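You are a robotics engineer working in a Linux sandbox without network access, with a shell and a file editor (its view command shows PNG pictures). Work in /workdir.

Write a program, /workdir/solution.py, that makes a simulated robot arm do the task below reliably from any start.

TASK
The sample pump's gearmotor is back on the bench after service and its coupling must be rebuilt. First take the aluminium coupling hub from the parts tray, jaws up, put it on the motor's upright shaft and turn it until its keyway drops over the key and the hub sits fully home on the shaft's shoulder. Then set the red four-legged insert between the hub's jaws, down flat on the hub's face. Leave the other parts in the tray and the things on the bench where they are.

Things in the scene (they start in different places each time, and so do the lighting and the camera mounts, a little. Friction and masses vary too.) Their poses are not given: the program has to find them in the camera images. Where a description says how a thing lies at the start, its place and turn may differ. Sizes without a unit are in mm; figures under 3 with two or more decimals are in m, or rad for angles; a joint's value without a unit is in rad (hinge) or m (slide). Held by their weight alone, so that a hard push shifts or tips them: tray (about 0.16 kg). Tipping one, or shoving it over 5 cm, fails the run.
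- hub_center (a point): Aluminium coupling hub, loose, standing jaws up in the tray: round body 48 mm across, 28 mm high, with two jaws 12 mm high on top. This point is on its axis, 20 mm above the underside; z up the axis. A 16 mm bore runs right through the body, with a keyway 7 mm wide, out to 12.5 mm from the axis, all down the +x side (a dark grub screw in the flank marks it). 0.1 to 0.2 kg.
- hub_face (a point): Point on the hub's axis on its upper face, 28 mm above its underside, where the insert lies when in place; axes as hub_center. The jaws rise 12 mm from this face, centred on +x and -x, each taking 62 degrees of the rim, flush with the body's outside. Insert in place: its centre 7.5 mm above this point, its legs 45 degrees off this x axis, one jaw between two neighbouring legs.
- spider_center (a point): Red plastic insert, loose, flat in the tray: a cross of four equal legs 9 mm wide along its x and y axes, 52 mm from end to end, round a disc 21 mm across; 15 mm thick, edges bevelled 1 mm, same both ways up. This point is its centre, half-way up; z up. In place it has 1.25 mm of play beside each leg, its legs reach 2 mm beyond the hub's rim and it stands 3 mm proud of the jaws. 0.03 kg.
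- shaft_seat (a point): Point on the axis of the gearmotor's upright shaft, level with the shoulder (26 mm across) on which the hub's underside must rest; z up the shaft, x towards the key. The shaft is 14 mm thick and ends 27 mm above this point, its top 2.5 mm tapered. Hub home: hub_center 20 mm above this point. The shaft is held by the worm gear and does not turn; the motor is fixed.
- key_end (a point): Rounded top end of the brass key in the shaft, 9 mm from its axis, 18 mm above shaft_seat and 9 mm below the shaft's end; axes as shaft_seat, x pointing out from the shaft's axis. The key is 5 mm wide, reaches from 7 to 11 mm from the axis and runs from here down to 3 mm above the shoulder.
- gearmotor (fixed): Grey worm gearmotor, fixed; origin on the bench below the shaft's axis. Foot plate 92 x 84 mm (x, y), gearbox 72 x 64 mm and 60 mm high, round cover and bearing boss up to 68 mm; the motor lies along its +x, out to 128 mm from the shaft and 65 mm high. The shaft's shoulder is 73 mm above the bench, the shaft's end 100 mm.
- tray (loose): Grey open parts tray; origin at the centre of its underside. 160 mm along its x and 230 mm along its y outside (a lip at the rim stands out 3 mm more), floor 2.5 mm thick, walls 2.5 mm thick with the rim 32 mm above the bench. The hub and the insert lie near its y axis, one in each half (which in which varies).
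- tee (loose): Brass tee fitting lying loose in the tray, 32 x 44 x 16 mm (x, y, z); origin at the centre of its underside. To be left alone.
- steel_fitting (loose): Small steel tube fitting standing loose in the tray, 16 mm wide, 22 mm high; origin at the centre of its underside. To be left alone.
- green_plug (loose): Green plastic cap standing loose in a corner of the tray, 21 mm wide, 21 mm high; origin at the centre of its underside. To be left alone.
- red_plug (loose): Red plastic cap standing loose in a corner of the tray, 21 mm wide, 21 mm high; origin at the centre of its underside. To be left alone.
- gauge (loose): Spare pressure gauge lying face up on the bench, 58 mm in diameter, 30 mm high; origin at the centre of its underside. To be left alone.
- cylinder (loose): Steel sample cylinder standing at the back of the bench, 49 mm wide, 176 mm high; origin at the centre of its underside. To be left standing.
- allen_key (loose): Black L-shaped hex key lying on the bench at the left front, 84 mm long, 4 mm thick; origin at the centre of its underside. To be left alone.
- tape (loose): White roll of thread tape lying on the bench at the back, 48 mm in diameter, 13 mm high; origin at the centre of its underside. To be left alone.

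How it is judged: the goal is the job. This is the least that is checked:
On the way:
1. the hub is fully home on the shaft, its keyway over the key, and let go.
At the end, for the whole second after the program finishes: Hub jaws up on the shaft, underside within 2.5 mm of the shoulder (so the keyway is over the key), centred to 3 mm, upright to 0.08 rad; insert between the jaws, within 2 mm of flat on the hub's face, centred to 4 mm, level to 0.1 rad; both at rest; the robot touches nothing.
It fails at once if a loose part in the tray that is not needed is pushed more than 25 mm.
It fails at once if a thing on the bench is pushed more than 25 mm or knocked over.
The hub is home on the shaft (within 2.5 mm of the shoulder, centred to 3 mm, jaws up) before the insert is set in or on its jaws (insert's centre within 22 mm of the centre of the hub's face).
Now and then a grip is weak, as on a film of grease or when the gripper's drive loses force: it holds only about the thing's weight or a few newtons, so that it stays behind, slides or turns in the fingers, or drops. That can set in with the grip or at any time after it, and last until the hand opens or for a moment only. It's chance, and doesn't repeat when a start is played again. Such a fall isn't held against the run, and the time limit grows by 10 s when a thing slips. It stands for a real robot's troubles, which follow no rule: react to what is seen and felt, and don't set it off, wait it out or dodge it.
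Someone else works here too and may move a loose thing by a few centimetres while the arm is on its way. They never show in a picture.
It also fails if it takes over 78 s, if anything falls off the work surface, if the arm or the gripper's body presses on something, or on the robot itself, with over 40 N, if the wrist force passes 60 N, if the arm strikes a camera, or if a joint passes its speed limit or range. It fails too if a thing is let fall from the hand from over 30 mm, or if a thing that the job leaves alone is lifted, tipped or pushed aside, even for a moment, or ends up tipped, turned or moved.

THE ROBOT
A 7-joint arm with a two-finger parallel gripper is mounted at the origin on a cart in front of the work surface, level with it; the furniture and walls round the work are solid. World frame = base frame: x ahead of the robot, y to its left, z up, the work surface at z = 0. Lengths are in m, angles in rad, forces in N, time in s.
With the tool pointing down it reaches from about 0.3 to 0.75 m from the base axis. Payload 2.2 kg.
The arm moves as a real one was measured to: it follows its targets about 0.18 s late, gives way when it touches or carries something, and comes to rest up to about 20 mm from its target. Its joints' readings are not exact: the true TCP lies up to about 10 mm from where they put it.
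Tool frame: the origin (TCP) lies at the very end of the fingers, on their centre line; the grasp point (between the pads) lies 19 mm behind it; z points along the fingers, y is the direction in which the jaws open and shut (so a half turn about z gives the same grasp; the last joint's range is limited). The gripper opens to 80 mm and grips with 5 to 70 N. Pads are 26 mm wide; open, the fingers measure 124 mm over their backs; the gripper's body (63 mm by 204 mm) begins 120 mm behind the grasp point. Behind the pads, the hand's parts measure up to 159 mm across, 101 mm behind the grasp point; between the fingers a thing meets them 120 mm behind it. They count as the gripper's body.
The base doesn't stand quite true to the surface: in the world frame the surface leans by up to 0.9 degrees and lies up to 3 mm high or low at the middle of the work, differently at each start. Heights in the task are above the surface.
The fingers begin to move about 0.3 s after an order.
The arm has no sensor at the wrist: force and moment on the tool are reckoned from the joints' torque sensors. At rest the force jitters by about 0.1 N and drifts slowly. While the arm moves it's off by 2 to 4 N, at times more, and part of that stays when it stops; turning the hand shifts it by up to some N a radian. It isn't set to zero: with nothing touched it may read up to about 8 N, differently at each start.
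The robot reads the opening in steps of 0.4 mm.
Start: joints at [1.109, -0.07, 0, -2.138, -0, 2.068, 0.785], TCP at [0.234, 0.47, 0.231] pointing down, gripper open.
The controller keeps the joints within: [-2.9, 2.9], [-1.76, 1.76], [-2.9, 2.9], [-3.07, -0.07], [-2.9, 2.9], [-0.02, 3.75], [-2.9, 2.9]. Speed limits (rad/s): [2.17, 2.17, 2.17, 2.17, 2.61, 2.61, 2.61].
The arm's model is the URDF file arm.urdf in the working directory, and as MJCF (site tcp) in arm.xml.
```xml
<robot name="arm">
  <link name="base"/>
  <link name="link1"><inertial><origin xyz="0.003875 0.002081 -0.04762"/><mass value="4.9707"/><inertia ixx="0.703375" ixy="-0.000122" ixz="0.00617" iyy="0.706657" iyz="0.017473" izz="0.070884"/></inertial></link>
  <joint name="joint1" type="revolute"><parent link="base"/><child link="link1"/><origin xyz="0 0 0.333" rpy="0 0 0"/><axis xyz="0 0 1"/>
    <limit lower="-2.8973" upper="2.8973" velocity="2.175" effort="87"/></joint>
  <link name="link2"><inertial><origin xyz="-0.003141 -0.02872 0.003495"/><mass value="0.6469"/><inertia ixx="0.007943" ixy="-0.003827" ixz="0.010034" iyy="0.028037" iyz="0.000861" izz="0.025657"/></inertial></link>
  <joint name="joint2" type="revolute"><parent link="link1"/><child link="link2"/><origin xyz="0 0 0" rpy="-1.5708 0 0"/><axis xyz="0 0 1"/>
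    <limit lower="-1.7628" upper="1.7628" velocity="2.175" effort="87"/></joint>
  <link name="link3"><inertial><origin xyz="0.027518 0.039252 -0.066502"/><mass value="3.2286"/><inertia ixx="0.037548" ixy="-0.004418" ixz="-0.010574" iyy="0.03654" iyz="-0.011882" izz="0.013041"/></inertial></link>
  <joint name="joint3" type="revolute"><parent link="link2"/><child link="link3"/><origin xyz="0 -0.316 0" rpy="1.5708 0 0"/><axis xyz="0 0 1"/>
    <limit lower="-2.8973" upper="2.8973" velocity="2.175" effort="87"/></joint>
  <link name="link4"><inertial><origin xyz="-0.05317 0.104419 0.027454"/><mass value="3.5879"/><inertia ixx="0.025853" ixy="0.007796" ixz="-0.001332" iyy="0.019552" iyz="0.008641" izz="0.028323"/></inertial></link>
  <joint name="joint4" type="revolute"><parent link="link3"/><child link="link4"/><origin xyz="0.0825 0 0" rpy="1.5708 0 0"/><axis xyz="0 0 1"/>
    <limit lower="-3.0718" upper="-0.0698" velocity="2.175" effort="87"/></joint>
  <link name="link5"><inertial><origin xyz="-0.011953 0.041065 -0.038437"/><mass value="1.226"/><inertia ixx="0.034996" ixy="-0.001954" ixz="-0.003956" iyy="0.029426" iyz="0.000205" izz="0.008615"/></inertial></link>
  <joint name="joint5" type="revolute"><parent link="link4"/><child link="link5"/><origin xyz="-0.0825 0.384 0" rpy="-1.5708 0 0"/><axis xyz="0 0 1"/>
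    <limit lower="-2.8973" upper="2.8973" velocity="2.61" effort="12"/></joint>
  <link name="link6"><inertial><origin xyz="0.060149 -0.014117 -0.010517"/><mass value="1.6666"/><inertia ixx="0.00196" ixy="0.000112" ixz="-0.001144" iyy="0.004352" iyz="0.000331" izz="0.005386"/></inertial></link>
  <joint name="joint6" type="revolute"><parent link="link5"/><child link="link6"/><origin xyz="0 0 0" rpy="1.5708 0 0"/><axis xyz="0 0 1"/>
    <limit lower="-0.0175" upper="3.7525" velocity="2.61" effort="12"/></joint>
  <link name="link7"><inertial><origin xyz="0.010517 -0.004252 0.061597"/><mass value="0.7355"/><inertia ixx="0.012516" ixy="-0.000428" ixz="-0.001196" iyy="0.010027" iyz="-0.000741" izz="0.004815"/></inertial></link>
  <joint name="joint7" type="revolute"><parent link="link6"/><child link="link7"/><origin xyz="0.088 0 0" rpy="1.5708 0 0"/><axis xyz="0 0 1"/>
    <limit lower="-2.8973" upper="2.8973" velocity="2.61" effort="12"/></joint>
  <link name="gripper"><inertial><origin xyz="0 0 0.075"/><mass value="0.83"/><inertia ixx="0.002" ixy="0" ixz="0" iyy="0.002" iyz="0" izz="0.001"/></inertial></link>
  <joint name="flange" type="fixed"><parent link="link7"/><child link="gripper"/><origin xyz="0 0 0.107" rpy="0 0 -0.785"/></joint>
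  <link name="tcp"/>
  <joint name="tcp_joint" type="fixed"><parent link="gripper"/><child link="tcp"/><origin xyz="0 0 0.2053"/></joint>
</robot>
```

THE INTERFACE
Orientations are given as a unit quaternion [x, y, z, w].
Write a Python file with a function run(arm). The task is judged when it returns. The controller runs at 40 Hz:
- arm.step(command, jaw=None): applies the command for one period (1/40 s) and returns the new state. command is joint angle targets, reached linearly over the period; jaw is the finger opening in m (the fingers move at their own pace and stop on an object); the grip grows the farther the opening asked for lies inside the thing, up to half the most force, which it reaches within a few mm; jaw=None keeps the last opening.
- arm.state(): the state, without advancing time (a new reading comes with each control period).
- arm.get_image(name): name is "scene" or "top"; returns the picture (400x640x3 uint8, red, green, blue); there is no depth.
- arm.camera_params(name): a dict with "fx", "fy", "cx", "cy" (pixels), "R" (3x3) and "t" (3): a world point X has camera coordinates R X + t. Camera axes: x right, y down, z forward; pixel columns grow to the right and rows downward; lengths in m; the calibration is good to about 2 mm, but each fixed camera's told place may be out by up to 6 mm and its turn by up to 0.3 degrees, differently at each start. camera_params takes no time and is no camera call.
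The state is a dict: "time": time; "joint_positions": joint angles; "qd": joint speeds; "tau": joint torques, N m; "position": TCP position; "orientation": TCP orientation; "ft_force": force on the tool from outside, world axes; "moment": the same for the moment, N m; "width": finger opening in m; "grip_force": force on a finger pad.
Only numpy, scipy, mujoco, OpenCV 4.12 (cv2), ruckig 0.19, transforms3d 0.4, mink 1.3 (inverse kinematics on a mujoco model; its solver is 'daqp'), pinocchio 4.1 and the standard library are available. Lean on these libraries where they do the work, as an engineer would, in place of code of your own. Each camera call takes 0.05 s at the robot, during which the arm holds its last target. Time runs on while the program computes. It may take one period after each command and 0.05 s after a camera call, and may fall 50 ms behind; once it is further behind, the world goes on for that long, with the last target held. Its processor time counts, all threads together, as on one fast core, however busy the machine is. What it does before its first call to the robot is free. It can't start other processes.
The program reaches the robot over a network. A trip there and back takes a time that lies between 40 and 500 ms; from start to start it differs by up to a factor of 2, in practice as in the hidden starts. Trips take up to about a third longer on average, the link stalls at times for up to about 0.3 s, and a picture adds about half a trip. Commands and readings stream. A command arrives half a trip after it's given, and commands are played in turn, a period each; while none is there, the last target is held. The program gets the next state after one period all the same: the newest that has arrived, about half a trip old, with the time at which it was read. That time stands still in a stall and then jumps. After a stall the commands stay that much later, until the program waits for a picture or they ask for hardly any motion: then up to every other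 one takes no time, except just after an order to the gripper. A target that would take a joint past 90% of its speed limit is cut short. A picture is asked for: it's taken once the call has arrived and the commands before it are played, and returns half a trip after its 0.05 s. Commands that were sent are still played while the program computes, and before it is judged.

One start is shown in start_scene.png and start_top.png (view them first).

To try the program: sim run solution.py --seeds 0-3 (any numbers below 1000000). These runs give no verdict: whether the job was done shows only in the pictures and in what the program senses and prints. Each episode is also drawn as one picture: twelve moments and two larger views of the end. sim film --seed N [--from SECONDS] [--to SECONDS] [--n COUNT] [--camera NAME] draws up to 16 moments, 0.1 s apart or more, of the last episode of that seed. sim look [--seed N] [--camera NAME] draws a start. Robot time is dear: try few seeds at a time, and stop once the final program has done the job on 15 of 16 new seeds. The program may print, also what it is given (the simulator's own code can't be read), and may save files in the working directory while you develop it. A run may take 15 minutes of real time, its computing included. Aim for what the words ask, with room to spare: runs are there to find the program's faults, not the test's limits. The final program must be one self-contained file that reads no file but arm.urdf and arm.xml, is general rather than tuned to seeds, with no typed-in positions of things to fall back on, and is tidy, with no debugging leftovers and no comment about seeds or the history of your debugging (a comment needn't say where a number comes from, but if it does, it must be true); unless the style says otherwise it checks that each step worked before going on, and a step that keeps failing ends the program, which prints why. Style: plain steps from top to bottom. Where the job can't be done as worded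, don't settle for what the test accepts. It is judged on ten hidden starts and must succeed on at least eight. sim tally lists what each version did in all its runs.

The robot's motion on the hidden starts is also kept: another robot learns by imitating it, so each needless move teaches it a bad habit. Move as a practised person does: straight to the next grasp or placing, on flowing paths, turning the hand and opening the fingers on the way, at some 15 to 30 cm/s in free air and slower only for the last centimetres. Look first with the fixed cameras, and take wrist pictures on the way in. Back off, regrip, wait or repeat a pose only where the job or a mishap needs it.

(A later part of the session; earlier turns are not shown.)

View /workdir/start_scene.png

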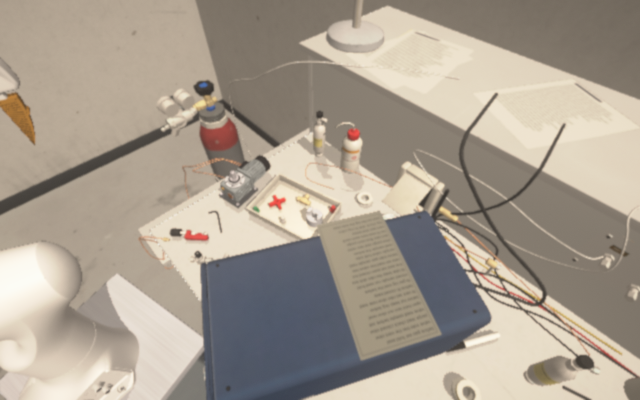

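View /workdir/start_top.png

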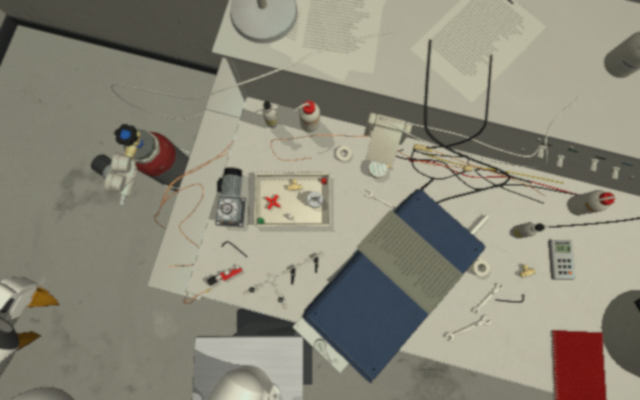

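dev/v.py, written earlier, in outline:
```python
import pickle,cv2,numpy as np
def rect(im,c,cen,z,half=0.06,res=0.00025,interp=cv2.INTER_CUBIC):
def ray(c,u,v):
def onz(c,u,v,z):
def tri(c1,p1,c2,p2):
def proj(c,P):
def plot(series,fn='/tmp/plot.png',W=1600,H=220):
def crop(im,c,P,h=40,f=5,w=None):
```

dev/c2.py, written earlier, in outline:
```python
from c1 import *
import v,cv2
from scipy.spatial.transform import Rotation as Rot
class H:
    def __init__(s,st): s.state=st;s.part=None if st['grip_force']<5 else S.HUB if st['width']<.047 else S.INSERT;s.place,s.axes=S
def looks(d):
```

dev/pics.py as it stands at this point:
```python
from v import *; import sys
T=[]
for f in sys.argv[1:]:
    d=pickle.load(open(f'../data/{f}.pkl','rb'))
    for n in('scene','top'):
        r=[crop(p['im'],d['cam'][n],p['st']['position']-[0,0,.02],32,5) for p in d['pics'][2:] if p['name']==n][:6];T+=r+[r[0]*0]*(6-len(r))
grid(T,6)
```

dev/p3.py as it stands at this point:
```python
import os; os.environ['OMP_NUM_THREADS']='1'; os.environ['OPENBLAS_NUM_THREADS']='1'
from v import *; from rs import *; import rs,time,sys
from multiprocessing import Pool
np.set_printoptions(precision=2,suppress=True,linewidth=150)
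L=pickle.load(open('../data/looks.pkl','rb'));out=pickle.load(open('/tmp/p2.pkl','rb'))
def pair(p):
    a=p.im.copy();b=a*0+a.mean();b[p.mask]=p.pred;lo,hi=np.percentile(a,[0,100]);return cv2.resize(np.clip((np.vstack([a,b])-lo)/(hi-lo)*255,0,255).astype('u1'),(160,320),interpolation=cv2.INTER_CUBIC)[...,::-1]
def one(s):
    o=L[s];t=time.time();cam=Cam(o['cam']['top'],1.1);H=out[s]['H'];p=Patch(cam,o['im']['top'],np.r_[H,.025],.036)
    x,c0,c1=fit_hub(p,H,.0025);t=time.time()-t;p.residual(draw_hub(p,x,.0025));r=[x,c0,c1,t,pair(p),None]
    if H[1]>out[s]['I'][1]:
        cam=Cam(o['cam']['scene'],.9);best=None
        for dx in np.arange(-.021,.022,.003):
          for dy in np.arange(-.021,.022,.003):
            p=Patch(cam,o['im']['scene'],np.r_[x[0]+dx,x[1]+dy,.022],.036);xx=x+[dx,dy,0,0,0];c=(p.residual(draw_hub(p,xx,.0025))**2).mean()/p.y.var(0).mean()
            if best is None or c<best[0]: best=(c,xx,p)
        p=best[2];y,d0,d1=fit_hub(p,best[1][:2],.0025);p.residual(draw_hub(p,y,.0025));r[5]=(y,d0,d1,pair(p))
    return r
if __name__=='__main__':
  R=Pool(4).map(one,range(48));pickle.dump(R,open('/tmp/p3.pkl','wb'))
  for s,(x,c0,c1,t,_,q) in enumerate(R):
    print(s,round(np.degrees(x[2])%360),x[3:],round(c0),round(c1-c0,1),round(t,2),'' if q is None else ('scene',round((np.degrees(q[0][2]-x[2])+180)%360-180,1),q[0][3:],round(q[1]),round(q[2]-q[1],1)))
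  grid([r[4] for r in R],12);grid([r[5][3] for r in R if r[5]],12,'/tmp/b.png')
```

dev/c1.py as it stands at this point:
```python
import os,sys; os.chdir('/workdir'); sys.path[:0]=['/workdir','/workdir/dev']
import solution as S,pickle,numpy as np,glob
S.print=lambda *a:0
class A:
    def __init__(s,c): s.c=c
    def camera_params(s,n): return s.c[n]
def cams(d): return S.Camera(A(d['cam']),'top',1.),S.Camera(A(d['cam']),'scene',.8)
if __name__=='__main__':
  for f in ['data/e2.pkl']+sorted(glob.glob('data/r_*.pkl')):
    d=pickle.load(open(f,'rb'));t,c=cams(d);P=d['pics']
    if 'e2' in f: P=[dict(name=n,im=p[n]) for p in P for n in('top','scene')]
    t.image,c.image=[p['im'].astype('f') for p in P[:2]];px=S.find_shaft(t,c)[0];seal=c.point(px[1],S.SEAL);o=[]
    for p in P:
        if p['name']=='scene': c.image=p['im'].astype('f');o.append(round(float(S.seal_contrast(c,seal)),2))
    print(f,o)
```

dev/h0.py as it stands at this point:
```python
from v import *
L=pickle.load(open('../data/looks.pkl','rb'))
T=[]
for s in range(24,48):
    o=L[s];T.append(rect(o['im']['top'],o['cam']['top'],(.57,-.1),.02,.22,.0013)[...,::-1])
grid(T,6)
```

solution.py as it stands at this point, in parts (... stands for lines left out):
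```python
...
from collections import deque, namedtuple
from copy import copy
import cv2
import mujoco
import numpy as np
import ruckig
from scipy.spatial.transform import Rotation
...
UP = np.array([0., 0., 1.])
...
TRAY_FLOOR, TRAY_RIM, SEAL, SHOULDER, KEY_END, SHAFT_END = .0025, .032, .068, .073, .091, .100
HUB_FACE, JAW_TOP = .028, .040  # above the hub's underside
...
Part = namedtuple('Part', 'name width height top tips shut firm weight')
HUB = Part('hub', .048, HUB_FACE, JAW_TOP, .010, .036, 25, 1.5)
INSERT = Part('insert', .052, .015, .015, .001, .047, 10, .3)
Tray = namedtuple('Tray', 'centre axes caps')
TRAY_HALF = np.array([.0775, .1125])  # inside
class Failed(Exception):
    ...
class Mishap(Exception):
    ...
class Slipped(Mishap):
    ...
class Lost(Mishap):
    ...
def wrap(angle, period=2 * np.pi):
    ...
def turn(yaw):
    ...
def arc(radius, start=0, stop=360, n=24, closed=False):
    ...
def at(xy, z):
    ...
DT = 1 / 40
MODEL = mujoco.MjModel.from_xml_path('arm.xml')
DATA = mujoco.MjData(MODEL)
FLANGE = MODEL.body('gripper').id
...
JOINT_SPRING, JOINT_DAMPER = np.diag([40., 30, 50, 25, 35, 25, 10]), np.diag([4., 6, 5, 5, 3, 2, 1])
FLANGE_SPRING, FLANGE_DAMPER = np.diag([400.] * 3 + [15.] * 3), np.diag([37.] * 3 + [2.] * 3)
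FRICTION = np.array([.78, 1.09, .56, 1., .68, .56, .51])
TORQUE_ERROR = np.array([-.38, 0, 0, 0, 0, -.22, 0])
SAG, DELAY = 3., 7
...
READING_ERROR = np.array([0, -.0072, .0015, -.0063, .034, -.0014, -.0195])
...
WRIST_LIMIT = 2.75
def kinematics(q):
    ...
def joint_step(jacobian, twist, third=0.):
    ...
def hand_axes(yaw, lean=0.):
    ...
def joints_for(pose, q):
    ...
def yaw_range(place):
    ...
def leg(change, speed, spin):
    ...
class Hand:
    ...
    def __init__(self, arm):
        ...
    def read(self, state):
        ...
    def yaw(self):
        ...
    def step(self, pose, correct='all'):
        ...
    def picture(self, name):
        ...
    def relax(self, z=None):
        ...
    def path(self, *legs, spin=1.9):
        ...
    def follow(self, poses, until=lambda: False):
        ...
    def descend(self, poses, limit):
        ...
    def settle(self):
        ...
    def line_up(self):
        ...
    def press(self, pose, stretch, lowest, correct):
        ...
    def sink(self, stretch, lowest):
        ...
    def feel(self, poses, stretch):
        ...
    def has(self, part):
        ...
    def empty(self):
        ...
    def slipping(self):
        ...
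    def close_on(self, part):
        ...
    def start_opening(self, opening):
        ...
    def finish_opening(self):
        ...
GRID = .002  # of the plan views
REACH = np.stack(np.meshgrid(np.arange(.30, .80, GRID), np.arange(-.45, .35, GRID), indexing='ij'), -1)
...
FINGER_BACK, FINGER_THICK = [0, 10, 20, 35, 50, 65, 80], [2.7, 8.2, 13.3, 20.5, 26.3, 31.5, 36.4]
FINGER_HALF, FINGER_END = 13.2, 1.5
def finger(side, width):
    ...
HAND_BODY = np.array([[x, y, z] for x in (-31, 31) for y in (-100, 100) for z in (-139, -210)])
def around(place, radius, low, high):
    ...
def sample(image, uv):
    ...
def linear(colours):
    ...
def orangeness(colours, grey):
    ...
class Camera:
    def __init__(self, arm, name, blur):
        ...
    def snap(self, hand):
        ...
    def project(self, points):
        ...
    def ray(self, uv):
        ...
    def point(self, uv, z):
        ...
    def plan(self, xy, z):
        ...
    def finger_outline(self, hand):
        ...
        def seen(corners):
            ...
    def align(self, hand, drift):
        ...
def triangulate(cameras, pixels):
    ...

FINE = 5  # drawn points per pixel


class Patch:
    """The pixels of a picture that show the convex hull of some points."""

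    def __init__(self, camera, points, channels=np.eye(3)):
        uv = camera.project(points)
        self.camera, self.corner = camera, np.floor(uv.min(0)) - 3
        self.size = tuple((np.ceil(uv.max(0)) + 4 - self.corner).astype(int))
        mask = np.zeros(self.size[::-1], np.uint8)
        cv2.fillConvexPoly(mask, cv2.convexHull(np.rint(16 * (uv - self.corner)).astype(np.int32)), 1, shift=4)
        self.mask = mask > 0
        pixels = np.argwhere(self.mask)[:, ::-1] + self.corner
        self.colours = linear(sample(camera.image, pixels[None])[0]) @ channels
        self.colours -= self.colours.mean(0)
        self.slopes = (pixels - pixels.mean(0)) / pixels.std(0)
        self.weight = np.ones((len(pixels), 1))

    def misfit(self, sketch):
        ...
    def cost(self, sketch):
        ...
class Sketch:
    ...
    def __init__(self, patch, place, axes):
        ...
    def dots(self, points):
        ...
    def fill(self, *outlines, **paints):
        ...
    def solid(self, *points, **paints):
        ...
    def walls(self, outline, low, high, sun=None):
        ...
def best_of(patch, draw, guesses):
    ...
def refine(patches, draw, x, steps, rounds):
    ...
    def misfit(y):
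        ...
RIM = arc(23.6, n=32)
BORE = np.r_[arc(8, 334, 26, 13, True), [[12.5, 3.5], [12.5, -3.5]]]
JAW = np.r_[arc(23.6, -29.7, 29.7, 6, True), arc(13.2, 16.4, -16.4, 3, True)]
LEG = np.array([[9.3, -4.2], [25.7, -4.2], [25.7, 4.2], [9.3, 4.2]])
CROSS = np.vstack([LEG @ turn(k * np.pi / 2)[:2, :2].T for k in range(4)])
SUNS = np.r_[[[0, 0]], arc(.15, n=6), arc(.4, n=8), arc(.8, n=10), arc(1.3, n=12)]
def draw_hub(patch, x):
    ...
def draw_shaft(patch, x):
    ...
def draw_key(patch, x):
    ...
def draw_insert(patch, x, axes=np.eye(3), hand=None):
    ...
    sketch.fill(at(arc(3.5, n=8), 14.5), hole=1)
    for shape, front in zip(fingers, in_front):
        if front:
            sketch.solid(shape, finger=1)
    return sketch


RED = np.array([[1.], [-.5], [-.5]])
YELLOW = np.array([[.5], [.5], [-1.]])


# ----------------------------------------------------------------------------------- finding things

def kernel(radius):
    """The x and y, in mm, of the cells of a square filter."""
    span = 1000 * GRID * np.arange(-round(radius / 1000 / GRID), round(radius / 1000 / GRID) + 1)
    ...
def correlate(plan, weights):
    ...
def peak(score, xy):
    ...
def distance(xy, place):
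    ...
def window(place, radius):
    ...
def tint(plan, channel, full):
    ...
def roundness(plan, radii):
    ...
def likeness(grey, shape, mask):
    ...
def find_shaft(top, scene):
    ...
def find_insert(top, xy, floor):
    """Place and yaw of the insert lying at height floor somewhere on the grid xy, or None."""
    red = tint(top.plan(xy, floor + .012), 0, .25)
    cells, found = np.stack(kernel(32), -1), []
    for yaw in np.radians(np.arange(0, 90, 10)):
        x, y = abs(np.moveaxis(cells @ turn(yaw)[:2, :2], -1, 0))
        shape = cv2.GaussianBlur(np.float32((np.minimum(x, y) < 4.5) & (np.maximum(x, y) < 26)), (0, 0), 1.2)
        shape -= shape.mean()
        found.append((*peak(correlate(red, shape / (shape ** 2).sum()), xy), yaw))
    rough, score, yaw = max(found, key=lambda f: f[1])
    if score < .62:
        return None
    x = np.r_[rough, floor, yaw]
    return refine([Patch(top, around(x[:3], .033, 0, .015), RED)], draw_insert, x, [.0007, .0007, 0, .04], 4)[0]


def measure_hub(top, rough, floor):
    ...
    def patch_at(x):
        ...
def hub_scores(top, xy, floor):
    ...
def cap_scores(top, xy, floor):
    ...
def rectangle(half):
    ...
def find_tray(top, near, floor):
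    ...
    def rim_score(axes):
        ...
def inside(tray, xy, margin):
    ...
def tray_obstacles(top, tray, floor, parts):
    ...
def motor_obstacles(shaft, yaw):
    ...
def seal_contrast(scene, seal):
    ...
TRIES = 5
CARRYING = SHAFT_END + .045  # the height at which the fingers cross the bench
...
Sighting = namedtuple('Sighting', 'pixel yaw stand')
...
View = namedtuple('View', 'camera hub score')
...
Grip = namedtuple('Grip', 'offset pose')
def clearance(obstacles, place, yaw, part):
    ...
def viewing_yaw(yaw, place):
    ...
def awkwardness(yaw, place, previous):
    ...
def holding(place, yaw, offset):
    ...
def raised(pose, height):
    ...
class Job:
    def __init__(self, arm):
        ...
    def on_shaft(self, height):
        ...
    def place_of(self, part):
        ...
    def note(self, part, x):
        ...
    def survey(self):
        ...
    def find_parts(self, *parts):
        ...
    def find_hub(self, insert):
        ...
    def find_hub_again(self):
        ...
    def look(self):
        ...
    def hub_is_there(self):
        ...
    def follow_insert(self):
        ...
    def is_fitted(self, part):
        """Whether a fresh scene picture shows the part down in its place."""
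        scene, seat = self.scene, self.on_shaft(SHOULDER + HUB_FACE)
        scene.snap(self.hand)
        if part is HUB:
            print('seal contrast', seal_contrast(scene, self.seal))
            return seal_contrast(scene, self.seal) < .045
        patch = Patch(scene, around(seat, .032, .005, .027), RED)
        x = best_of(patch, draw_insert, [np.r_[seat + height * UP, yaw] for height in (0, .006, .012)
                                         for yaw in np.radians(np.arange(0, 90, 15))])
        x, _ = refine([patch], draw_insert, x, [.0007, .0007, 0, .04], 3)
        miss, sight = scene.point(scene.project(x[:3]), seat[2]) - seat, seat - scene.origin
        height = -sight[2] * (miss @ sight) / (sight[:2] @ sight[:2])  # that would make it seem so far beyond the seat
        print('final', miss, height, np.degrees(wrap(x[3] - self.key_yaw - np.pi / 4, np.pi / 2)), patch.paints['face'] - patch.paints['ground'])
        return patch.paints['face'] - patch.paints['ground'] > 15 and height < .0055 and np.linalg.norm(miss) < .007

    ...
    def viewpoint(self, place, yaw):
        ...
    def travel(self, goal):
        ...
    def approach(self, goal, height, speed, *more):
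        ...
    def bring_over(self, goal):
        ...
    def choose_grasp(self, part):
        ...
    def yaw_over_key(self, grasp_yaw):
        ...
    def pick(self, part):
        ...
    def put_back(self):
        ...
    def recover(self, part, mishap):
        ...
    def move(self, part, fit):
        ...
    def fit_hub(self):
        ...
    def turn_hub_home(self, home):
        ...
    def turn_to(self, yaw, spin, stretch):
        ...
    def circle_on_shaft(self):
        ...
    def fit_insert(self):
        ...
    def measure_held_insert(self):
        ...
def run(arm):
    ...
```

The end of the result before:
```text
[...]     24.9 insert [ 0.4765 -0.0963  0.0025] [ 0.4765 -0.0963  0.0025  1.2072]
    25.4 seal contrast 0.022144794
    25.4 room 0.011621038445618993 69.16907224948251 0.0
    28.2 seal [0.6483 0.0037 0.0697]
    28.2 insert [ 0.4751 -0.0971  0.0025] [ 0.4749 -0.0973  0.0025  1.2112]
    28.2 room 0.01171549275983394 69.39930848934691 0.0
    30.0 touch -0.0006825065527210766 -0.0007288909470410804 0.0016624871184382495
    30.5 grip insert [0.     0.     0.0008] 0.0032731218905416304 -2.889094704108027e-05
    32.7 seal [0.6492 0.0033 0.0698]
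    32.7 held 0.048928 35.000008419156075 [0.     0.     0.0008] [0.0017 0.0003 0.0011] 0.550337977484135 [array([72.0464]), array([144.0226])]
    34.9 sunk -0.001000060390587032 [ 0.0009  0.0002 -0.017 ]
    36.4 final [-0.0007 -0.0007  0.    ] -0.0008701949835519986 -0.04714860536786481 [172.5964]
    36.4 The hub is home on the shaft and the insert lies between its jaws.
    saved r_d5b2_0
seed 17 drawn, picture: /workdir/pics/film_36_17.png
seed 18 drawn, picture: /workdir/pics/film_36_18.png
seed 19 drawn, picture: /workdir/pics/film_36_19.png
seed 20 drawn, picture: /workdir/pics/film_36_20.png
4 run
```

```bash
cd /workdir/dev && python - <<'E'
from v import *
T=[]
for f,P in(('r_da5a_0',[.534,-.013,.095]),('r_d5b2_0',[.65,.005,.095])):
  d=pickle.load(open(f'../data/{f}.pkl','rb'))
  S=[p for p in d['pics'] if p['name']=='scene']
  for p in [d['pics'][0],S[0],S[3],S[-1]]:
        im=crop(p['im'],d['cam'][p['name']],P,20,11);im=(255*(im/255)**.8).astype('u1');cv2.putText(im,'%.1f'%p['st']['time'],(5,20),0,.6,(0,0,255));T.append(im)
grid(T,4)
E
```

View /tmp/a.png

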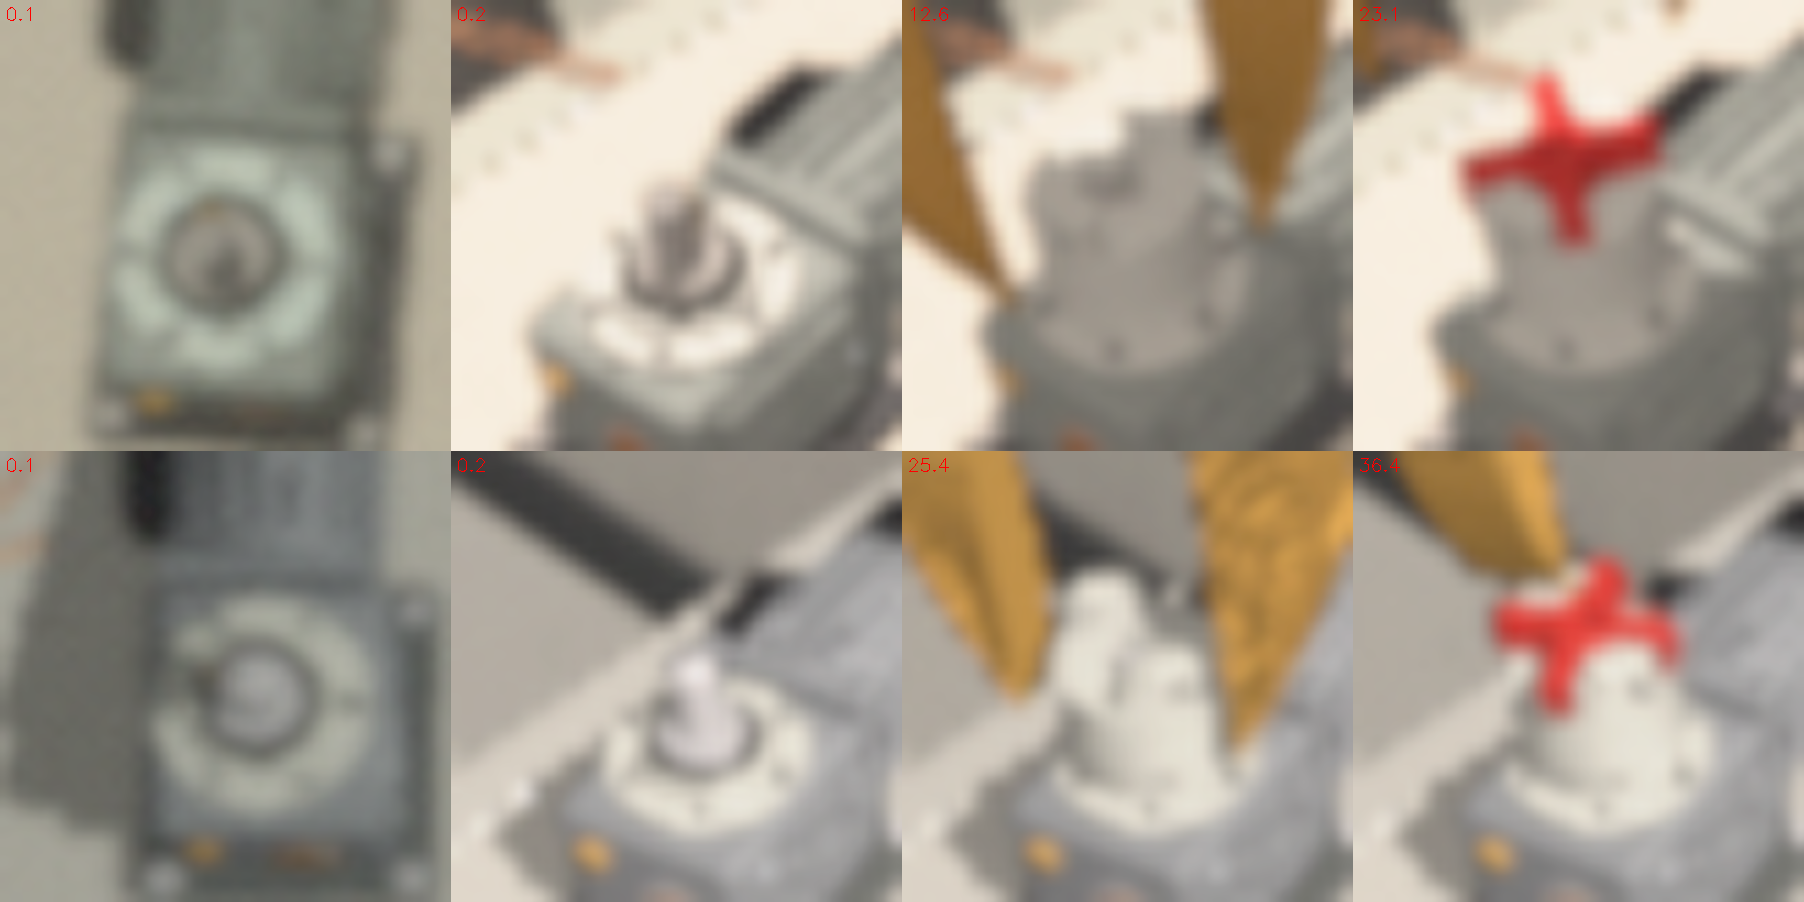

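```bash
cd /workdir && python - <<'E'
s=open('solution.py').read()
def rep(a,b,n=1):
    global s
    assert s.count(a)==n,(s.count(a),a)
    s=s.replace(a,b)
rep("def __init__(self, camera, points, channels=np.eye(3)):","def __init__(self, camera, points, colour=linear):")
rep("self.colours = linear(sample(camera.image, pixels[None])[0]) @ channels","self.colours = colour(sample(camera.image, pixels[None])[0])")
rep('''RED = np.array([[1.], [-.5], [-.5]])
YELLOW = np.array([[.5], [.5], [-1.]])
''','''def red(colours):
    return linear(colours) @ [[1], [-.5], [-.5]]


def pure_red(colours):
    """Like red, but the same in light and shade."""
    return 60 * tint(colours, 0, .35)[:, None]


def yellow(colours):
    return linear(colours) @ [[.5], [.5], [-1]]
''')
s=s.replace(", RED)",", red)").replace(", YELLOW)",", yellow)")
rep("    red = tint(top.plan(xy, floor + .012), 0, .25)\n","    plan = tint(top.plan(xy, floor + .012), 0, .25)\n")
rep("correlate(red, shape","correlate(plan, shape")
open('solution.py','w').write(s)
E
grep -n "\bred\b\|\byellow\b" solution.py; cd dev; cat > c5.py <<'E'
import os;os.environ['OPENBLAS_NUM_THREADS']='1'
from c2 import *
from multiprocessing import Pool
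from solution import *
def one(f):
    d=pickle.load(open(f,'rb'));t,c=cams(d);P=d['pics'];t.image=P[0]['im'].astype('f');SC=[p for p in P if p['name']=='scene'];c.image=SC[0]['im'].astype('f')
    px=S.find_shaft(t,c)[0];seal=S.triangulate((t,c),px);seat=seal+[0,0,.033];o=[]
    for p in SC:
        st=p['st']
        if st['width']>.066 and .14<st['position'][2]<.19 and distance(st['position'][:2],seal)<.03 and H(st).axes[2,2]<-.995:
            c.image=p['im'].astype('f');r=[]
            for col in red,pure_red:
                patch = Patch(c, around(seat, .032, .005, .027), col)
                x = best_of(patch, draw_insert, [np.r_[seat + height * UP, yaw] for height in (0, .006, .012) for yaw in np.radians(np.arange(0, 90, 15))])
                x, _ = refine([patch], draw_insert, x, [.0007, .0007, 0, .04], 3)
                miss, sight = c.point(c.project(x[:3]), seat[2]) - seat, seat - c.origin
                r+=[-1e3*sight[2] * (miss @ sight) / (sight[:2] @ sight[:2]),1e3*np.linalg.norm(miss),*(patch.paints['face'] - patch.paints['ground']),*(patch.paints['wall'] - patch.paints['ground'])]
            o.append(np.array(r).round(1))
    return o
F=sorted(glob.glob('data/r_*.pkl'))
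for f,o in zip(F,Pool(4).map(one,F)):
    for r in o: print(f,r)
E
python c5.py
```

```text
643:def red(colours):
648:    """Like red, but the same in light and shade."""
652:def yellow(colours):
738:        patch = Patch(camera, around(x[:3], .014, .008, .022), yellow)
760:    return refine([Patch(top, around(x[:3], .033, 0, .015), red)], draw_insert, x, [.0007, .0007, 0, .04], 4)[0]
789:    """How much each cell looks like the green cap, and like the red one."""
804:    red, red_score = peak(reds * (abs(distance(xy, green) - .23) < .04), xy)
807:    centre, diagonal = (green + red) / 2, np.arctan2(*(red - green)[::-1])
815:                (green, red))
828:    yellow = (plan[..., :2].min(-1) - plan[..., 2]) / (plan.sum(-1) + 10)
829:    yellow = np.where(free, yellow - np.median(yellow[free]), 0)
830:    tee, _ = peak(cv2.GaussianBlur(yellow, (0, 0), 3), xy)
831:    brass = (yellow > .4 * yellow[distance(xy, tee) < .01].max()) & (distance(xy, tee) < .035)
1018:        patch = Patch(scene, around(seat, .032, .005, .027), red)
1295:        patches = [Patch(camera, x[:3] + around(np.zeros(3), .031, 0, .015) @ axes.T, red) for camera in self.cameras]
```

```bash
cd /workdir/dev && sed -i 's/^from solution import \*/from solution import *;del print/' c5.py && python c5.py
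```

```text
data/r_0062_0.pkl [-0.7  0.8  4.7 -4.2 -0.   0.1 -0.6 -1.2]
data/r_0062_0.pkl [ -1.    2.1 154.8  33.5  -1.1   2.5  61.5  40.8]
data/r_0e09_2.pkl [ -0.    0.2 103.6  28.9  -2.2   2.2  62.7   9.6]
data/r_30af_1.pkl [ 1.   3.7 52.7 20.6 -0.4  3.4 69.1 12.4]
data/r_61a4_0.pkl [ 4.9  5.2 36.6 42.5  0.2  1.7 65.5 34.3]
data/r_691e_1.pkl [ 0.2  1.2 35.5 30.1 -0.8  1.9 61.3 38.2]
data/r_72f4_0.pkl [ 0.4  0.8 70.6 26.9 -2.8  2.8 56.6 15.3]
data/r_8377_0.pkl [13.1 14.3 86.  -2.8 13.8 15.  62.5  0.9]
data/r_8377_0.pkl [12.1 13.2 48.2 82.   5.9  7.2 64.  19.4]
data/r_8377_0.pkl [-0.8  1.1 95.9  2.2 -1.9  2.8 49.9 -2.8]
data/r_8377_1.pkl [13.3 14.5 75.3 79.8 11.8 12.9 56.7 45.2]
data/r_8377_1.pkl [-1.3  2.7 75.5 37.  -2.5  3.3 61.  15.6]
data/r_8a2c_0.pkl [ -1.5   2.1 142.1  25.   -1.9   2.4  61.2  33.6]
data/r_8c89_0.pkl [ 0.8  2.7 52.2 20.5 -0.2  1.2 67.5 11.5]
data/r_8db0_0.pkl [-1.7  2.3 60.6 21.7 -2.7  3.1 58.5 18.3]
data/r_8fb1_0.pkl [-1.2  1.8 25.7 20.5 -2.   2.4 49.8 33.1]
data/r_91ac_0.pkl [ -0.6   0.6 146.6  30.4  -1.4   1.6  61.9  12.7]
data/r_b909_0.pkl [  0.8   0.9 173.3  16.8  -1.6   1.5  61.5   6.3]
data/r_d44c_0.pkl [ -0.9   3.4 178.3  37.9  -1.    3.2  69.   24.2]
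data/r_d5b2_0.pkl [ -1.2   1.4 171.8  81.1  -0.5   0.5  62.2  37.6]
data/r_d76b_0.pkl [  0.8   1.4 127.6  57.1  -0.5   1.5  59.5  18.3]
data/r_da5a_0.pkl [ 4.5  4.7 69.8 49.7 -1.2  3.4 64.2 21.2]
data/r_dc74_0.pkl [  5.3   5.6 -14.6   1.6   0.1   1.2  -4.6  -4.4]
data/r_dc74_0.pkl [-0.6  0.6 -3.1  1.7 12.2 12.8 -0.6 -1.8]
data/r_edea_0.pkl [ 0.2  0.3 39.2 18.4 -0.8  1.2 66.1 17.4]
data/r_f69d_0.pkl [ -1.1   1.4 138.8  35.9  -2.2   2.7  68.8  23.4]
data/r_f71b_0.pkl [ 0.7  1.   4.5  4.8 12.2 13.7 -0.8 -1.3]
data/r_f71b_0.pkl [  0.1   0.3 172.9  27.6  -1.3   1.4  64.1   9.6]
data/r_fbf0_0.pkl [-1.9  2.3 59.8 27.4 -3.2  3.4 61.6 20.5]
```

```bash
cd /workdir && python - <<'E'
s=open('solution.py').read()
def rep(a,b,n=1):
    global s
    assert s.count(a)==n,(s.count(a),a)
    s=s.replace(a,b)
rep("around(seat, .032, .005, .027), red)","around(seat, .032, .005, .027), pure_red)")
rep("> 15 and height < .0055 and","> 30 and height < .004 and")
for a,b in(('def red(','def redness('),('def yellow(','def yellowness('),(', red)]',', redness)]'),(', red) for',', redness) for'),(', yellow)',', yellowness)'),('pure_red','red_share'),('Like red,','Like redness,')): s=s.replace(a,b)
open('solution.py','w').write(s)
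E
grep -n "redness\|yellowness\|red_share" solution.py; cd dev; cat > c6.py <<'E'
import os;os.environ['OPENBLAS_NUM_THREADS']='1'
from c2 import *
from multiprocessing import Pool
from solution import *;del print
def one(f):
    d=pickle.load(open(f,'rb'));t,c=cams(d);P=d['pics'];t.image=P[0]['im'].astype('f');SC=[p for p in P if p['name']=='scene'];c.image=SC[0]['im'].astype('f')
    px=S.find_shaft(t,c)[0];t.align(H(P[0]['st']),0);t.doubt+=np.eye(2);o=[]
    for a,b in looks(d):
        h=H(b['st'])
        for cam,p in((t,a),(c,b)): cam.image=p['im'].astype('f');cam.align(H(p['st']),.35)
        if h.state['grip_force']>10 and h.state['width']>.046 and h.place[2]>.13:
            axes=h.axes@np.diag([1,-1,-1]);r=[]
            for col in redness,red_share:
                x=np.r_[h.place+h.axes@[0,0,.0008],0]
                patches=[Patch(k,x[:3]+around(np.zeros(3),.031,0,.015)@axes.T,col) for k in(t,c)]
                x,_=refine(patches,lambda p,y:draw_insert(p,y,axes,h),x,[.0007,.0007,.0007,.04],4);r+=[*1e3*h.axes.T@(x[:3]-h.place),np.degrees(x[3])]
            o.append(np.r_[r,np.degrees(np.arctan2(h.axes[1,0],h.axes[0,0]))].round(1))
    return o
F=sorted(glob.glob('data/r_*.pkl'));R=[]
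for f,o in zip(F,Pool(4).map(one,F)):
    for r in o[:1]: print(f,r);R.append(r)
print(np.mean(R,0),np.std(R,0))
E
python c6.py
```

```text
643:def redness(colours):
647:def red_share(colours):
648:    """Like redness, but the same in light and shade."""
652:def yellowness(colours):
738:        patch = Patch(camera, around(x[:3], .014, .008, .022), yellowness)
760:    return refine([Patch(top, around(x[:3], .033, 0, .015), redness)], draw_insert, x, [.0007, .0007, 0, .04], 4)[0]
1018:        patch = Patch(scene, around(seat, .032, .005, .027), red_share)
1295:        patches = [Patch(camera, x[:3] + around(np.zeros(3), .031, 0, .015) @ axes.T, redness) for camera in self.cameras]
data/r_0062_0.pkl [ 2.6 -1.1  1.8 -0.2  3.  -1.5  1.2  0.1 67.1]
data/r_0e09_2.pkl [-3.1 -0.1  1.  -0.3 -3.4  0.2 -0.4 -1.5 49.5]
data/r_30af_1.pkl [-1.2  1.   1.9  4.  -1.9  0.2 -0.6  0.9 90.1]
data/r_61a4_0.pkl [-2.3  0.4  1.3 -0.3 -4.1  0.5 -1.8  0.  49.7]
data/r_691e_1.pkl [-0.1 -0.1  3.4  1.2 -0.1 -0.3  1.9  1.1 90.2]
data/r_72f4_0.pkl [-3.1 -0.3  0.6  0.4 -2.1 -0.   0.6 -0.3 49.1]
data/r_8377_0.pkl [-1.6 -1.   1.8 -0.2  1.   1.1  4.6 -0.5 90.1]
data/r_8377_1.pkl [-0.4 -0.8  1.7  0.2  0.2 -0.2  1.6  0.6 49.6]
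data/r_8a2c_0.pkl [-1.9 -0.7  0.1 -0.2  0.9  0.9  1.8 -0.3 79.4]
data/r_8c89_0.pkl [-0.9 -0.   2.  -0.  -0.4 -0.   1.2 -0.  65. ]
data/r_8db0_0.pkl [-0.8  1.4  3.1  0.1  1.4  2.1  3.2  0.9 85. ]
data/r_8fb1_0.pkl [-2.9  0.8  1.6  0.8 -0.8  0.8  0.5  0.5 56. ]
data/r_91ac_0.pkl [ 0.5 -0.6  2.9  2.1 -1.1 -2.  -0.1  1.8 79.6]
data/r_b909_0.pkl [ 0.9 -0.1  0.5  1.   1.1 -0.8  1.5  0.6 89.8]
data/r_d44c_0.pkl [  2.2   0.7   0.    0.6   2.9   1.1  -2.4   1.4 -90.1]
data/r_d5b2_0.pkl [ 1.7  0.2  1.1  0.6  2.1  1.   1.4 -0.8 90. ]
data/r_d76b_0.pkl [  2.5   0.3   0.5  -0.    2.1   0.8  -0.2   0.5 -90. ]
data/r_da5a_0.pkl [-2.5  0.7 -0.3 -0.6 -3.2  0.9 -1.5 -0.2 49.4]
data/r_edea_0.pkl [-2.7 -0.8  2.   1.8 -2.6 -0.2 -0.   2.  79.9]
data/r_f69d_0.pkl [ 0.1 -0.2  3.2  0.7  0.7 -0.4  0.7 -0.2 75.2]
data/r_f71b_0.pkl [-0.8  0.   0.5 -0.4 -1.9 -0.2 -1.5 -1.2 63.2]
data/r_fbf0_0.pkl [-4.1 -0.4  1.4  2.5 -2.6  0.6  1.8  2.5 85.1]
[-0.81 -0.03  1.46  0.63 -0.4   0.21  0.61  0.36 56.95] [ 1.91  0.66  1.04  1.1   2.07  0.9   1.62  0.99 48.91]
```

```bash
cd /workdir/dev && cat > c7.py <<'E'
import os;os.environ['OPENBLAS_NUM_THREADS']='1'
from c2 import *
from multiprocessing import Pool
from solution import *;del print
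TR={'0e09':0,'691e':325,'edea':35,'72f4':358,'30af':57,'91ac':35,'8a2c':305,'8db0':310,'8c89':20,'d76b':355,'b909':55,'674e':294,'8377':43,'d44c':335,'da5a':0,'8fb1':11,'61a4':5,'d5b2':61}
def key2(patch,x):
    sketch = Sketch(patch, x[:3], turn(x[3]))
    sketch.fill(at(arc(17), .5), seal=1)
    sketch.solid(at(arc(12.6), .5), at(arc(12.6), 5), shoulder=1)
    key = np.array([[7, -2.5], [11, -2.5], [11, 2.5], [7, 2.5]])
    shapes = [(key, 8, 22.5, 'key'), (arc(6.7, n=16), 5, 30.5, 'shaft')]
    for outline, low, high, paint in shapes[::-1 if sketch.eye[0] > 0 else 1]:
        sketch.solid(at(outline, low), at(outline, high), **{paint: 1})
    return sketch
def share(c): return 100*((c[:,:2].mean(1)-c[:,2])/(c.sum(1)+10))[:,None]
keys=np.radians(np.arange(0,360,5))
def one(a):
    f,cam,it,ic=a;t,c=cams(dict(cam=cam));t.image=it.astype('f');c.image=ic.astype('f')
    try: px,my,k=S.find_shaft(t,c)
    except Failed: return f
    o=[]
    for draw,col,ref in(draw_key,yellowness,'ground'),(key2,yellowness,'shoulder'),(key2,share,'shoulder'):
        B=[]
        for camera,p in zip((t,c),px):
            x=camera.point(p,SEAL);patch=Patch(camera,around(x,.014,.008,.022),col);r=[]
            for key in keys:
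                left=(patch.misfit(draw(patch,np.r_[x,key]))**2).sum();r.append(np.log(left) if patch.paints['key']>patch.paints[ref] else np.nan)
            B.append(np.nan_to_num(np.nanmax(r)-np.array(r)))
        b=B[0]+B[1];i=b.argmax();far=abs(wrap(keys-keys[i]))>.6
        o.append('%4d m%.2f (t%4d %.2f s%4d %.2f)'%(np.degrees(wrap(keys[i])).round(),b[i]-b[far].max(),np.degrees(wrap(keys[B[0].argmax()])).round(),B[0].max(),np.degrees(wrap(keys[B[1].argmax()])).round(),B[1].max()))
    return f+' | '+' | '.join(o)
A=[]
for k,v_ in TR.items():
    d=pickle.load(open(f'data/r_{k}_0.pkl','rb'));A.append(('%s %4d'%(k,(v_+180)%360-180),d['cam'],d['pics'][0]['im'],[p for p in d['pics'] if p['name']=='scene'][0]['im']))
for s,l in enumerate(pickle.load(open('data/looks.pkl','rb'))):
    if s>20 and s not in(32,33,34) or s in(0,1,2,4,5): A.append(('look %4d'%s,l['cam'],l['im']['top'],l['im']['scene']))
for r in Pool(4).map(one,A): print(r)
E
python c7.py
```

```text
Traceback (most recent call last):
  File "/workdir/dev/c7.py", line 36, in <module>
    if s>20 and s not in(32,33,34) or s in(0,1,2,4,5): A.append(('look %4d'%s,l['cam'],l['im']['top'],l['im']['scene']))
                                                                              ~^^^^^^^
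TypeError: 'int' object is not subscriptable
```

```bash
cd /workdir/dev && sed -i "s/for s,l in enumerate(pickle.load(open('data\/looks.pkl','rb'))):/for s,l in sorted(pickle.load(open('data\/looks.pkl','rb')).items()):/" c7.py && python c7.py
```

```text
0e09    0 |    5 m1.32 (t   5 1.27 s   0 0.25) |    5 m1.10 (t   5 0.92 s   0 0.47) |    5 m2.35 (t   5 1.15 s   5 1.61)
691e  -35 |  -35 m1.69 (t -35 1.66 s -30 0.80) |  -35 m2.39 (t -35 2.64 s -20 0.90) |  -45 m2.33 (t -45 2.59 s -30 1.33)
edea   35 |   30 m0.42 (t  30 0.52 s 145 0.08) |   35 m1.77 (t  35 1.88 s  80 0.04) |   30 m1.57 (t  30 1.76 s-145 0.13)
72f4   -2 |   -5 m1.00 (t  -5 1.08 s  25 0.16) |   -5 m1.27 (t  -5 1.60 s  20 0.25) |   -5 m2.45 (t  -5 1.90 s  15 2.07)
30af   57 |   60 m0.66 (t  60 0.96 s 115 0.30) |   55 m1.50 (t  55 1.78 s  70 0.21) |   60 m2.09 (t  60 2.22 s  90 0.17)
91ac   35 |   40 m1.08 (t  40 1.16 s -60 0.08) |   35 m1.73 (t  35 1.81 s 145 0.08) |   35 m1.48 (t  35 1.75 s -30 0.61)
8a2c  -55 |  -55 m2.18 (t -55 2.43 s -35 0.78) |  -55 m2.02 (t -55 2.47 s -35 0.80) |  -70 m3.80 (t -70 2.77 s -75 2.17)
8db0  -50 |  -50 m1.05 (t -55 1.48 s -15 1.19) |  -50 m1.57 (t -55 2.30 s -25 1.60) |  -55 m2.87 (t -55 2.65 s -50 1.85)
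8c89   20 |   20 m1.36 (t  20 1.35 s  25 0.10) |   25 m2.27 (t  25 2.23 s  25 0.19) |   25 m2.77 (t  25 2.00 s  25 1.41)
d76b   -5 |   -5 m3.15 (t  -5 2.38 s   5 1.46) |    0 m3.54 (t  -5 2.79 s   5 1.82) |   -5 m3.67 (t  -5 2.29 s   0 2.24)
b909   55 |   45 m0.06 (t  45 0.17 s -80 0.08) |   50 m0.61 (t  50 0.77 s -55 0.08) |   55 m1.40 (t  55 1.54 s-135 0.09)
674e  -66 |  -65 m3.26 (t -65 2.60 s -65 1.62) |  -65 m3.28 (t -65 3.01 s -65 1.63) |  -70 m4.68 (t -70 3.69 s -80 2.52)
8377   43 |   45 m2.19 (t  45 2.35 s -55 0.16) |   45 m2.24 (t  45 2.41 s -40 0.17) |   45 m1.95 (t  45 2.08 s -30 0.16)
d44c  -25 |  -25 m1.64 (t -25 1.37 s -20 0.78) |  -20 m2.22 (t -25 2.25 s -15 0.92) |  -25 m2.93 (t -25 2.16 s -25 2.06)
da5a    0 |  115 m0.00 (t   0 0.21 s 100 0.10) |  -20 m0.20 (t  -5 0.45 s -35 0.14) |    5 m2.31 (t   5 1.93 s  20 1.06)
8fb1   11 |   10 m1.13 (t  10 0.82 s  10 0.46) |   10 m1.75 (t  10 1.51 s  30 0.93) |    0 m3.70 (t   0 3.00 s  15 2.37)
61a4    5 |    0 m1.10 (t   0 1.08 s  10 0.20) |    5 m1.66 (t   5 1.70 s  20 0.20) |    0 m2.80 (t   0 2.51 s  10 1.12)
d5b2   61 |  -75 m0.10 (t  50 0.05 s -75 0.25) |  -80 m0.12 (t  55 0.23 s -65 0.28) |   70 m1.30 (t  70 1.30 s  75 0.21)
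look    0 |   20 m0.76 (t  20 0.85 s -15 0.11) |   20 m1.47 (t  20 1.65 s 150 0.23) |   15 m2.11 (t  15 2.08 s  15 0.34)
look    1 |   10 m0.26 (t  10 0.40 s -20 0.28) |    5 m1.19 (t   5 1.50 s -10 0.22) |    5 m2.92 (t   5 2.24 s   5 1.58)
look    2 |  -60 m1.17 (t -60 0.82 s -60 1.25) |  -55 m0.83 (t -55 0.63 s -55 1.17) |  -80 m3.94 (t -75 2.94 s -85 2.54)
look    4 |  -50 m0.91 (t -55 1.56 s  -5 1.27) |  -50 m1.59 (t -55 2.71 s -15 1.52) |  -60 m2.05 (t -60 2.48 s -45 1.67)
look    5 |  -55 m1.07 (t -60 1.20 s -45 0.81) |  -60 m2.39 (t -60 2.87 s -45 0.76) |  -65 m3.82 (t -65 3.29 s -70 2.15)
look   21 |  -60 m1.72 (t -60 1.97 s -40 1.24) |  -60 m2.40 (t -60 2.80 s -40 1.45) |  -65 m4.14 (t -65 2.91 s -70 2.36)
look   22 |   50 m0.44 (t  50 0.58 s 160 0.05) |   55 m0.39 (t  55 0.69 s 165 0.04) |   55 m0.23 (t  55 0.62 s  20 0.18)
look   23 |  -45 m1.25 (t -45 1.28 s -30 0.98) |  -40 m1.48 (t -40 1.64 s -25 0.82) |  -45 m3.26 (t -45 3.38 s -65 1.91)
look   24 |  -45 m1.72 (t -45 1.99 s -15 0.79) |  -40 m2.08 (t -40 2.14 s -25 1.35) |  -50 m1.80 (t -50 2.21 s -20 1.75)
look   25 |   35 m0.72 (t  35 0.77 s 110 0.08) |   35 m0.95 (t  35 1.09 s -15 0.15) |   35 m1.27 (t  35 1.41 s  -5 0.15)
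look   26 |  -30 m2.04 (t -30 1.64 s -25 0.83) |  -30 m2.88 (t -35 2.89 s -20 0.79) |  -35 m2.93 (t -35 2.77 s -20 1.78)
look   27 |  -30 m1.89 (t -35 2.11 s -10 1.28) |  -30 m2.24 (t -30 2.62 s -10 1.25) |  -35 m3.84 (t -35 3.24 s -20 2.71)
look   28 |   45 m2.07 (t  45 2.07 s  70 0.08) |   45 m1.84 (t  45 1.97 s -45 0.33) |   45 m1.62 (t  45 1.70 s-150 0.25)
look   29 |  -10 m0.53 (t -10 0.54 s -20 0.25) |  -15 m2.15 (t -15 2.31 s -15 0.29) |  -15 m3.39 (t -20 2.54 s -10 2.53)
look   30 |  -45 m3.52 (t -45 2.59 s -50 1.64) |  -45 m3.78 (t -45 2.85 s -45 1.89) |  -50 m4.12 (t -50 2.17 s -55 3.24)
look   31 |  -35 m0.79 (t -35 0.83 s -15 0.17) |  -30 m1.61 (t -30 1.82 s -15 0.22) |  -40 m2.80 (t -40 2.51 s -35 1.42)
look   35 |   70 m1.15 (t  70 1.31 s 115 0.18) |   70 m1.53 (t  70 1.79 s 135 0.20) |   70 m1.96 (t  70 1.84 s  75 0.30)
look   36 |   50 m1.07 (t  50 1.16 s  85 0.08) |   50 m2.32 (t  50 2.39 s  85 0.14) |   50 m2.46 (t  50 2.64 s  90 0.14)
look   37 |  -45 m2.00 (t -45 2.33 s -15 1.46) |  -40 m2.37 (t -45 2.66 s -15 1.31) |  -50 m2.76 (t -50 3.16 s -45 1.07)
look   38 |   10 m0.85 (t  10 1.04 s -25 0.13) |   10 m0.85 (t  10 1.03 s 145 0.12) |    5 m2.33 (t   5 1.71 s  10 1.68)
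look   39 |  -35 m1.36 (t -35 1.40 s -30 0.65) |  -35 m3.17 (t -35 3.23 s -25 1.02) |  -40 m3.57 (t -40 2.93 s -55 2.22)
look   40 |  -20 m1.30 (t -25 1.29 s   0 0.90) |  -20 m1.07 (t -20 1.48 s   5 0.91) |  -30 m2.40 (t -30 2.45 s -10 2.17)
look   41 |   25 m0.72 (t  25 0.95 s -55 0.25) |   25 m1.11 (t  25 1.27 s  95 0.16) |   25 m1.07 (t  25 1.20 s -65 0.17)
look   42 |   45 m0.41 (t  45 0.54 s -40 0.13) |   40 m1.71 (t  40 1.85 s  80 0.14) |   40 m1.46 (t  40 1.66 s  80 0.20)
look   43 |  -20 m0.43 (t -20 0.38 s -15 0.43) |  -15 m1.16 (t -15 1.14 s  10 0.70) |  -20 m1.75 (t -25 1.90 s  -5 1.97)
look   44 |   -5 m0.64 (t  -5 0.70 s  -5 0.29) |   -5 m0.97 (t  -5 1.30 s  -5 0.40) |   -5 m3.63 (t  -5 2.57 s   5 2.55)
look   45 |   25 m0.24 (t  25 0.38 s -35 0.14) |   25 m1.11 (t  25 1.30 s  80 0.11) |   25 m1.90 (t  25 1.94 s  15 0.23)
look   46 |   40 m0.86 (t  40 1.13 s 115 0.27) |   35 m1.79 (t  35 2.16 s  75 0.34) |   35 m1.98 (t  35 2.12 s 105 0.24)
look   47 |   35 m1.24 (t  35 1.28 s  75 0.05) |   35 m1.33 (t  35 1.41 s  75 0.07) |   30 m1.09 (t  35 1.21 s -90 0.12)
```

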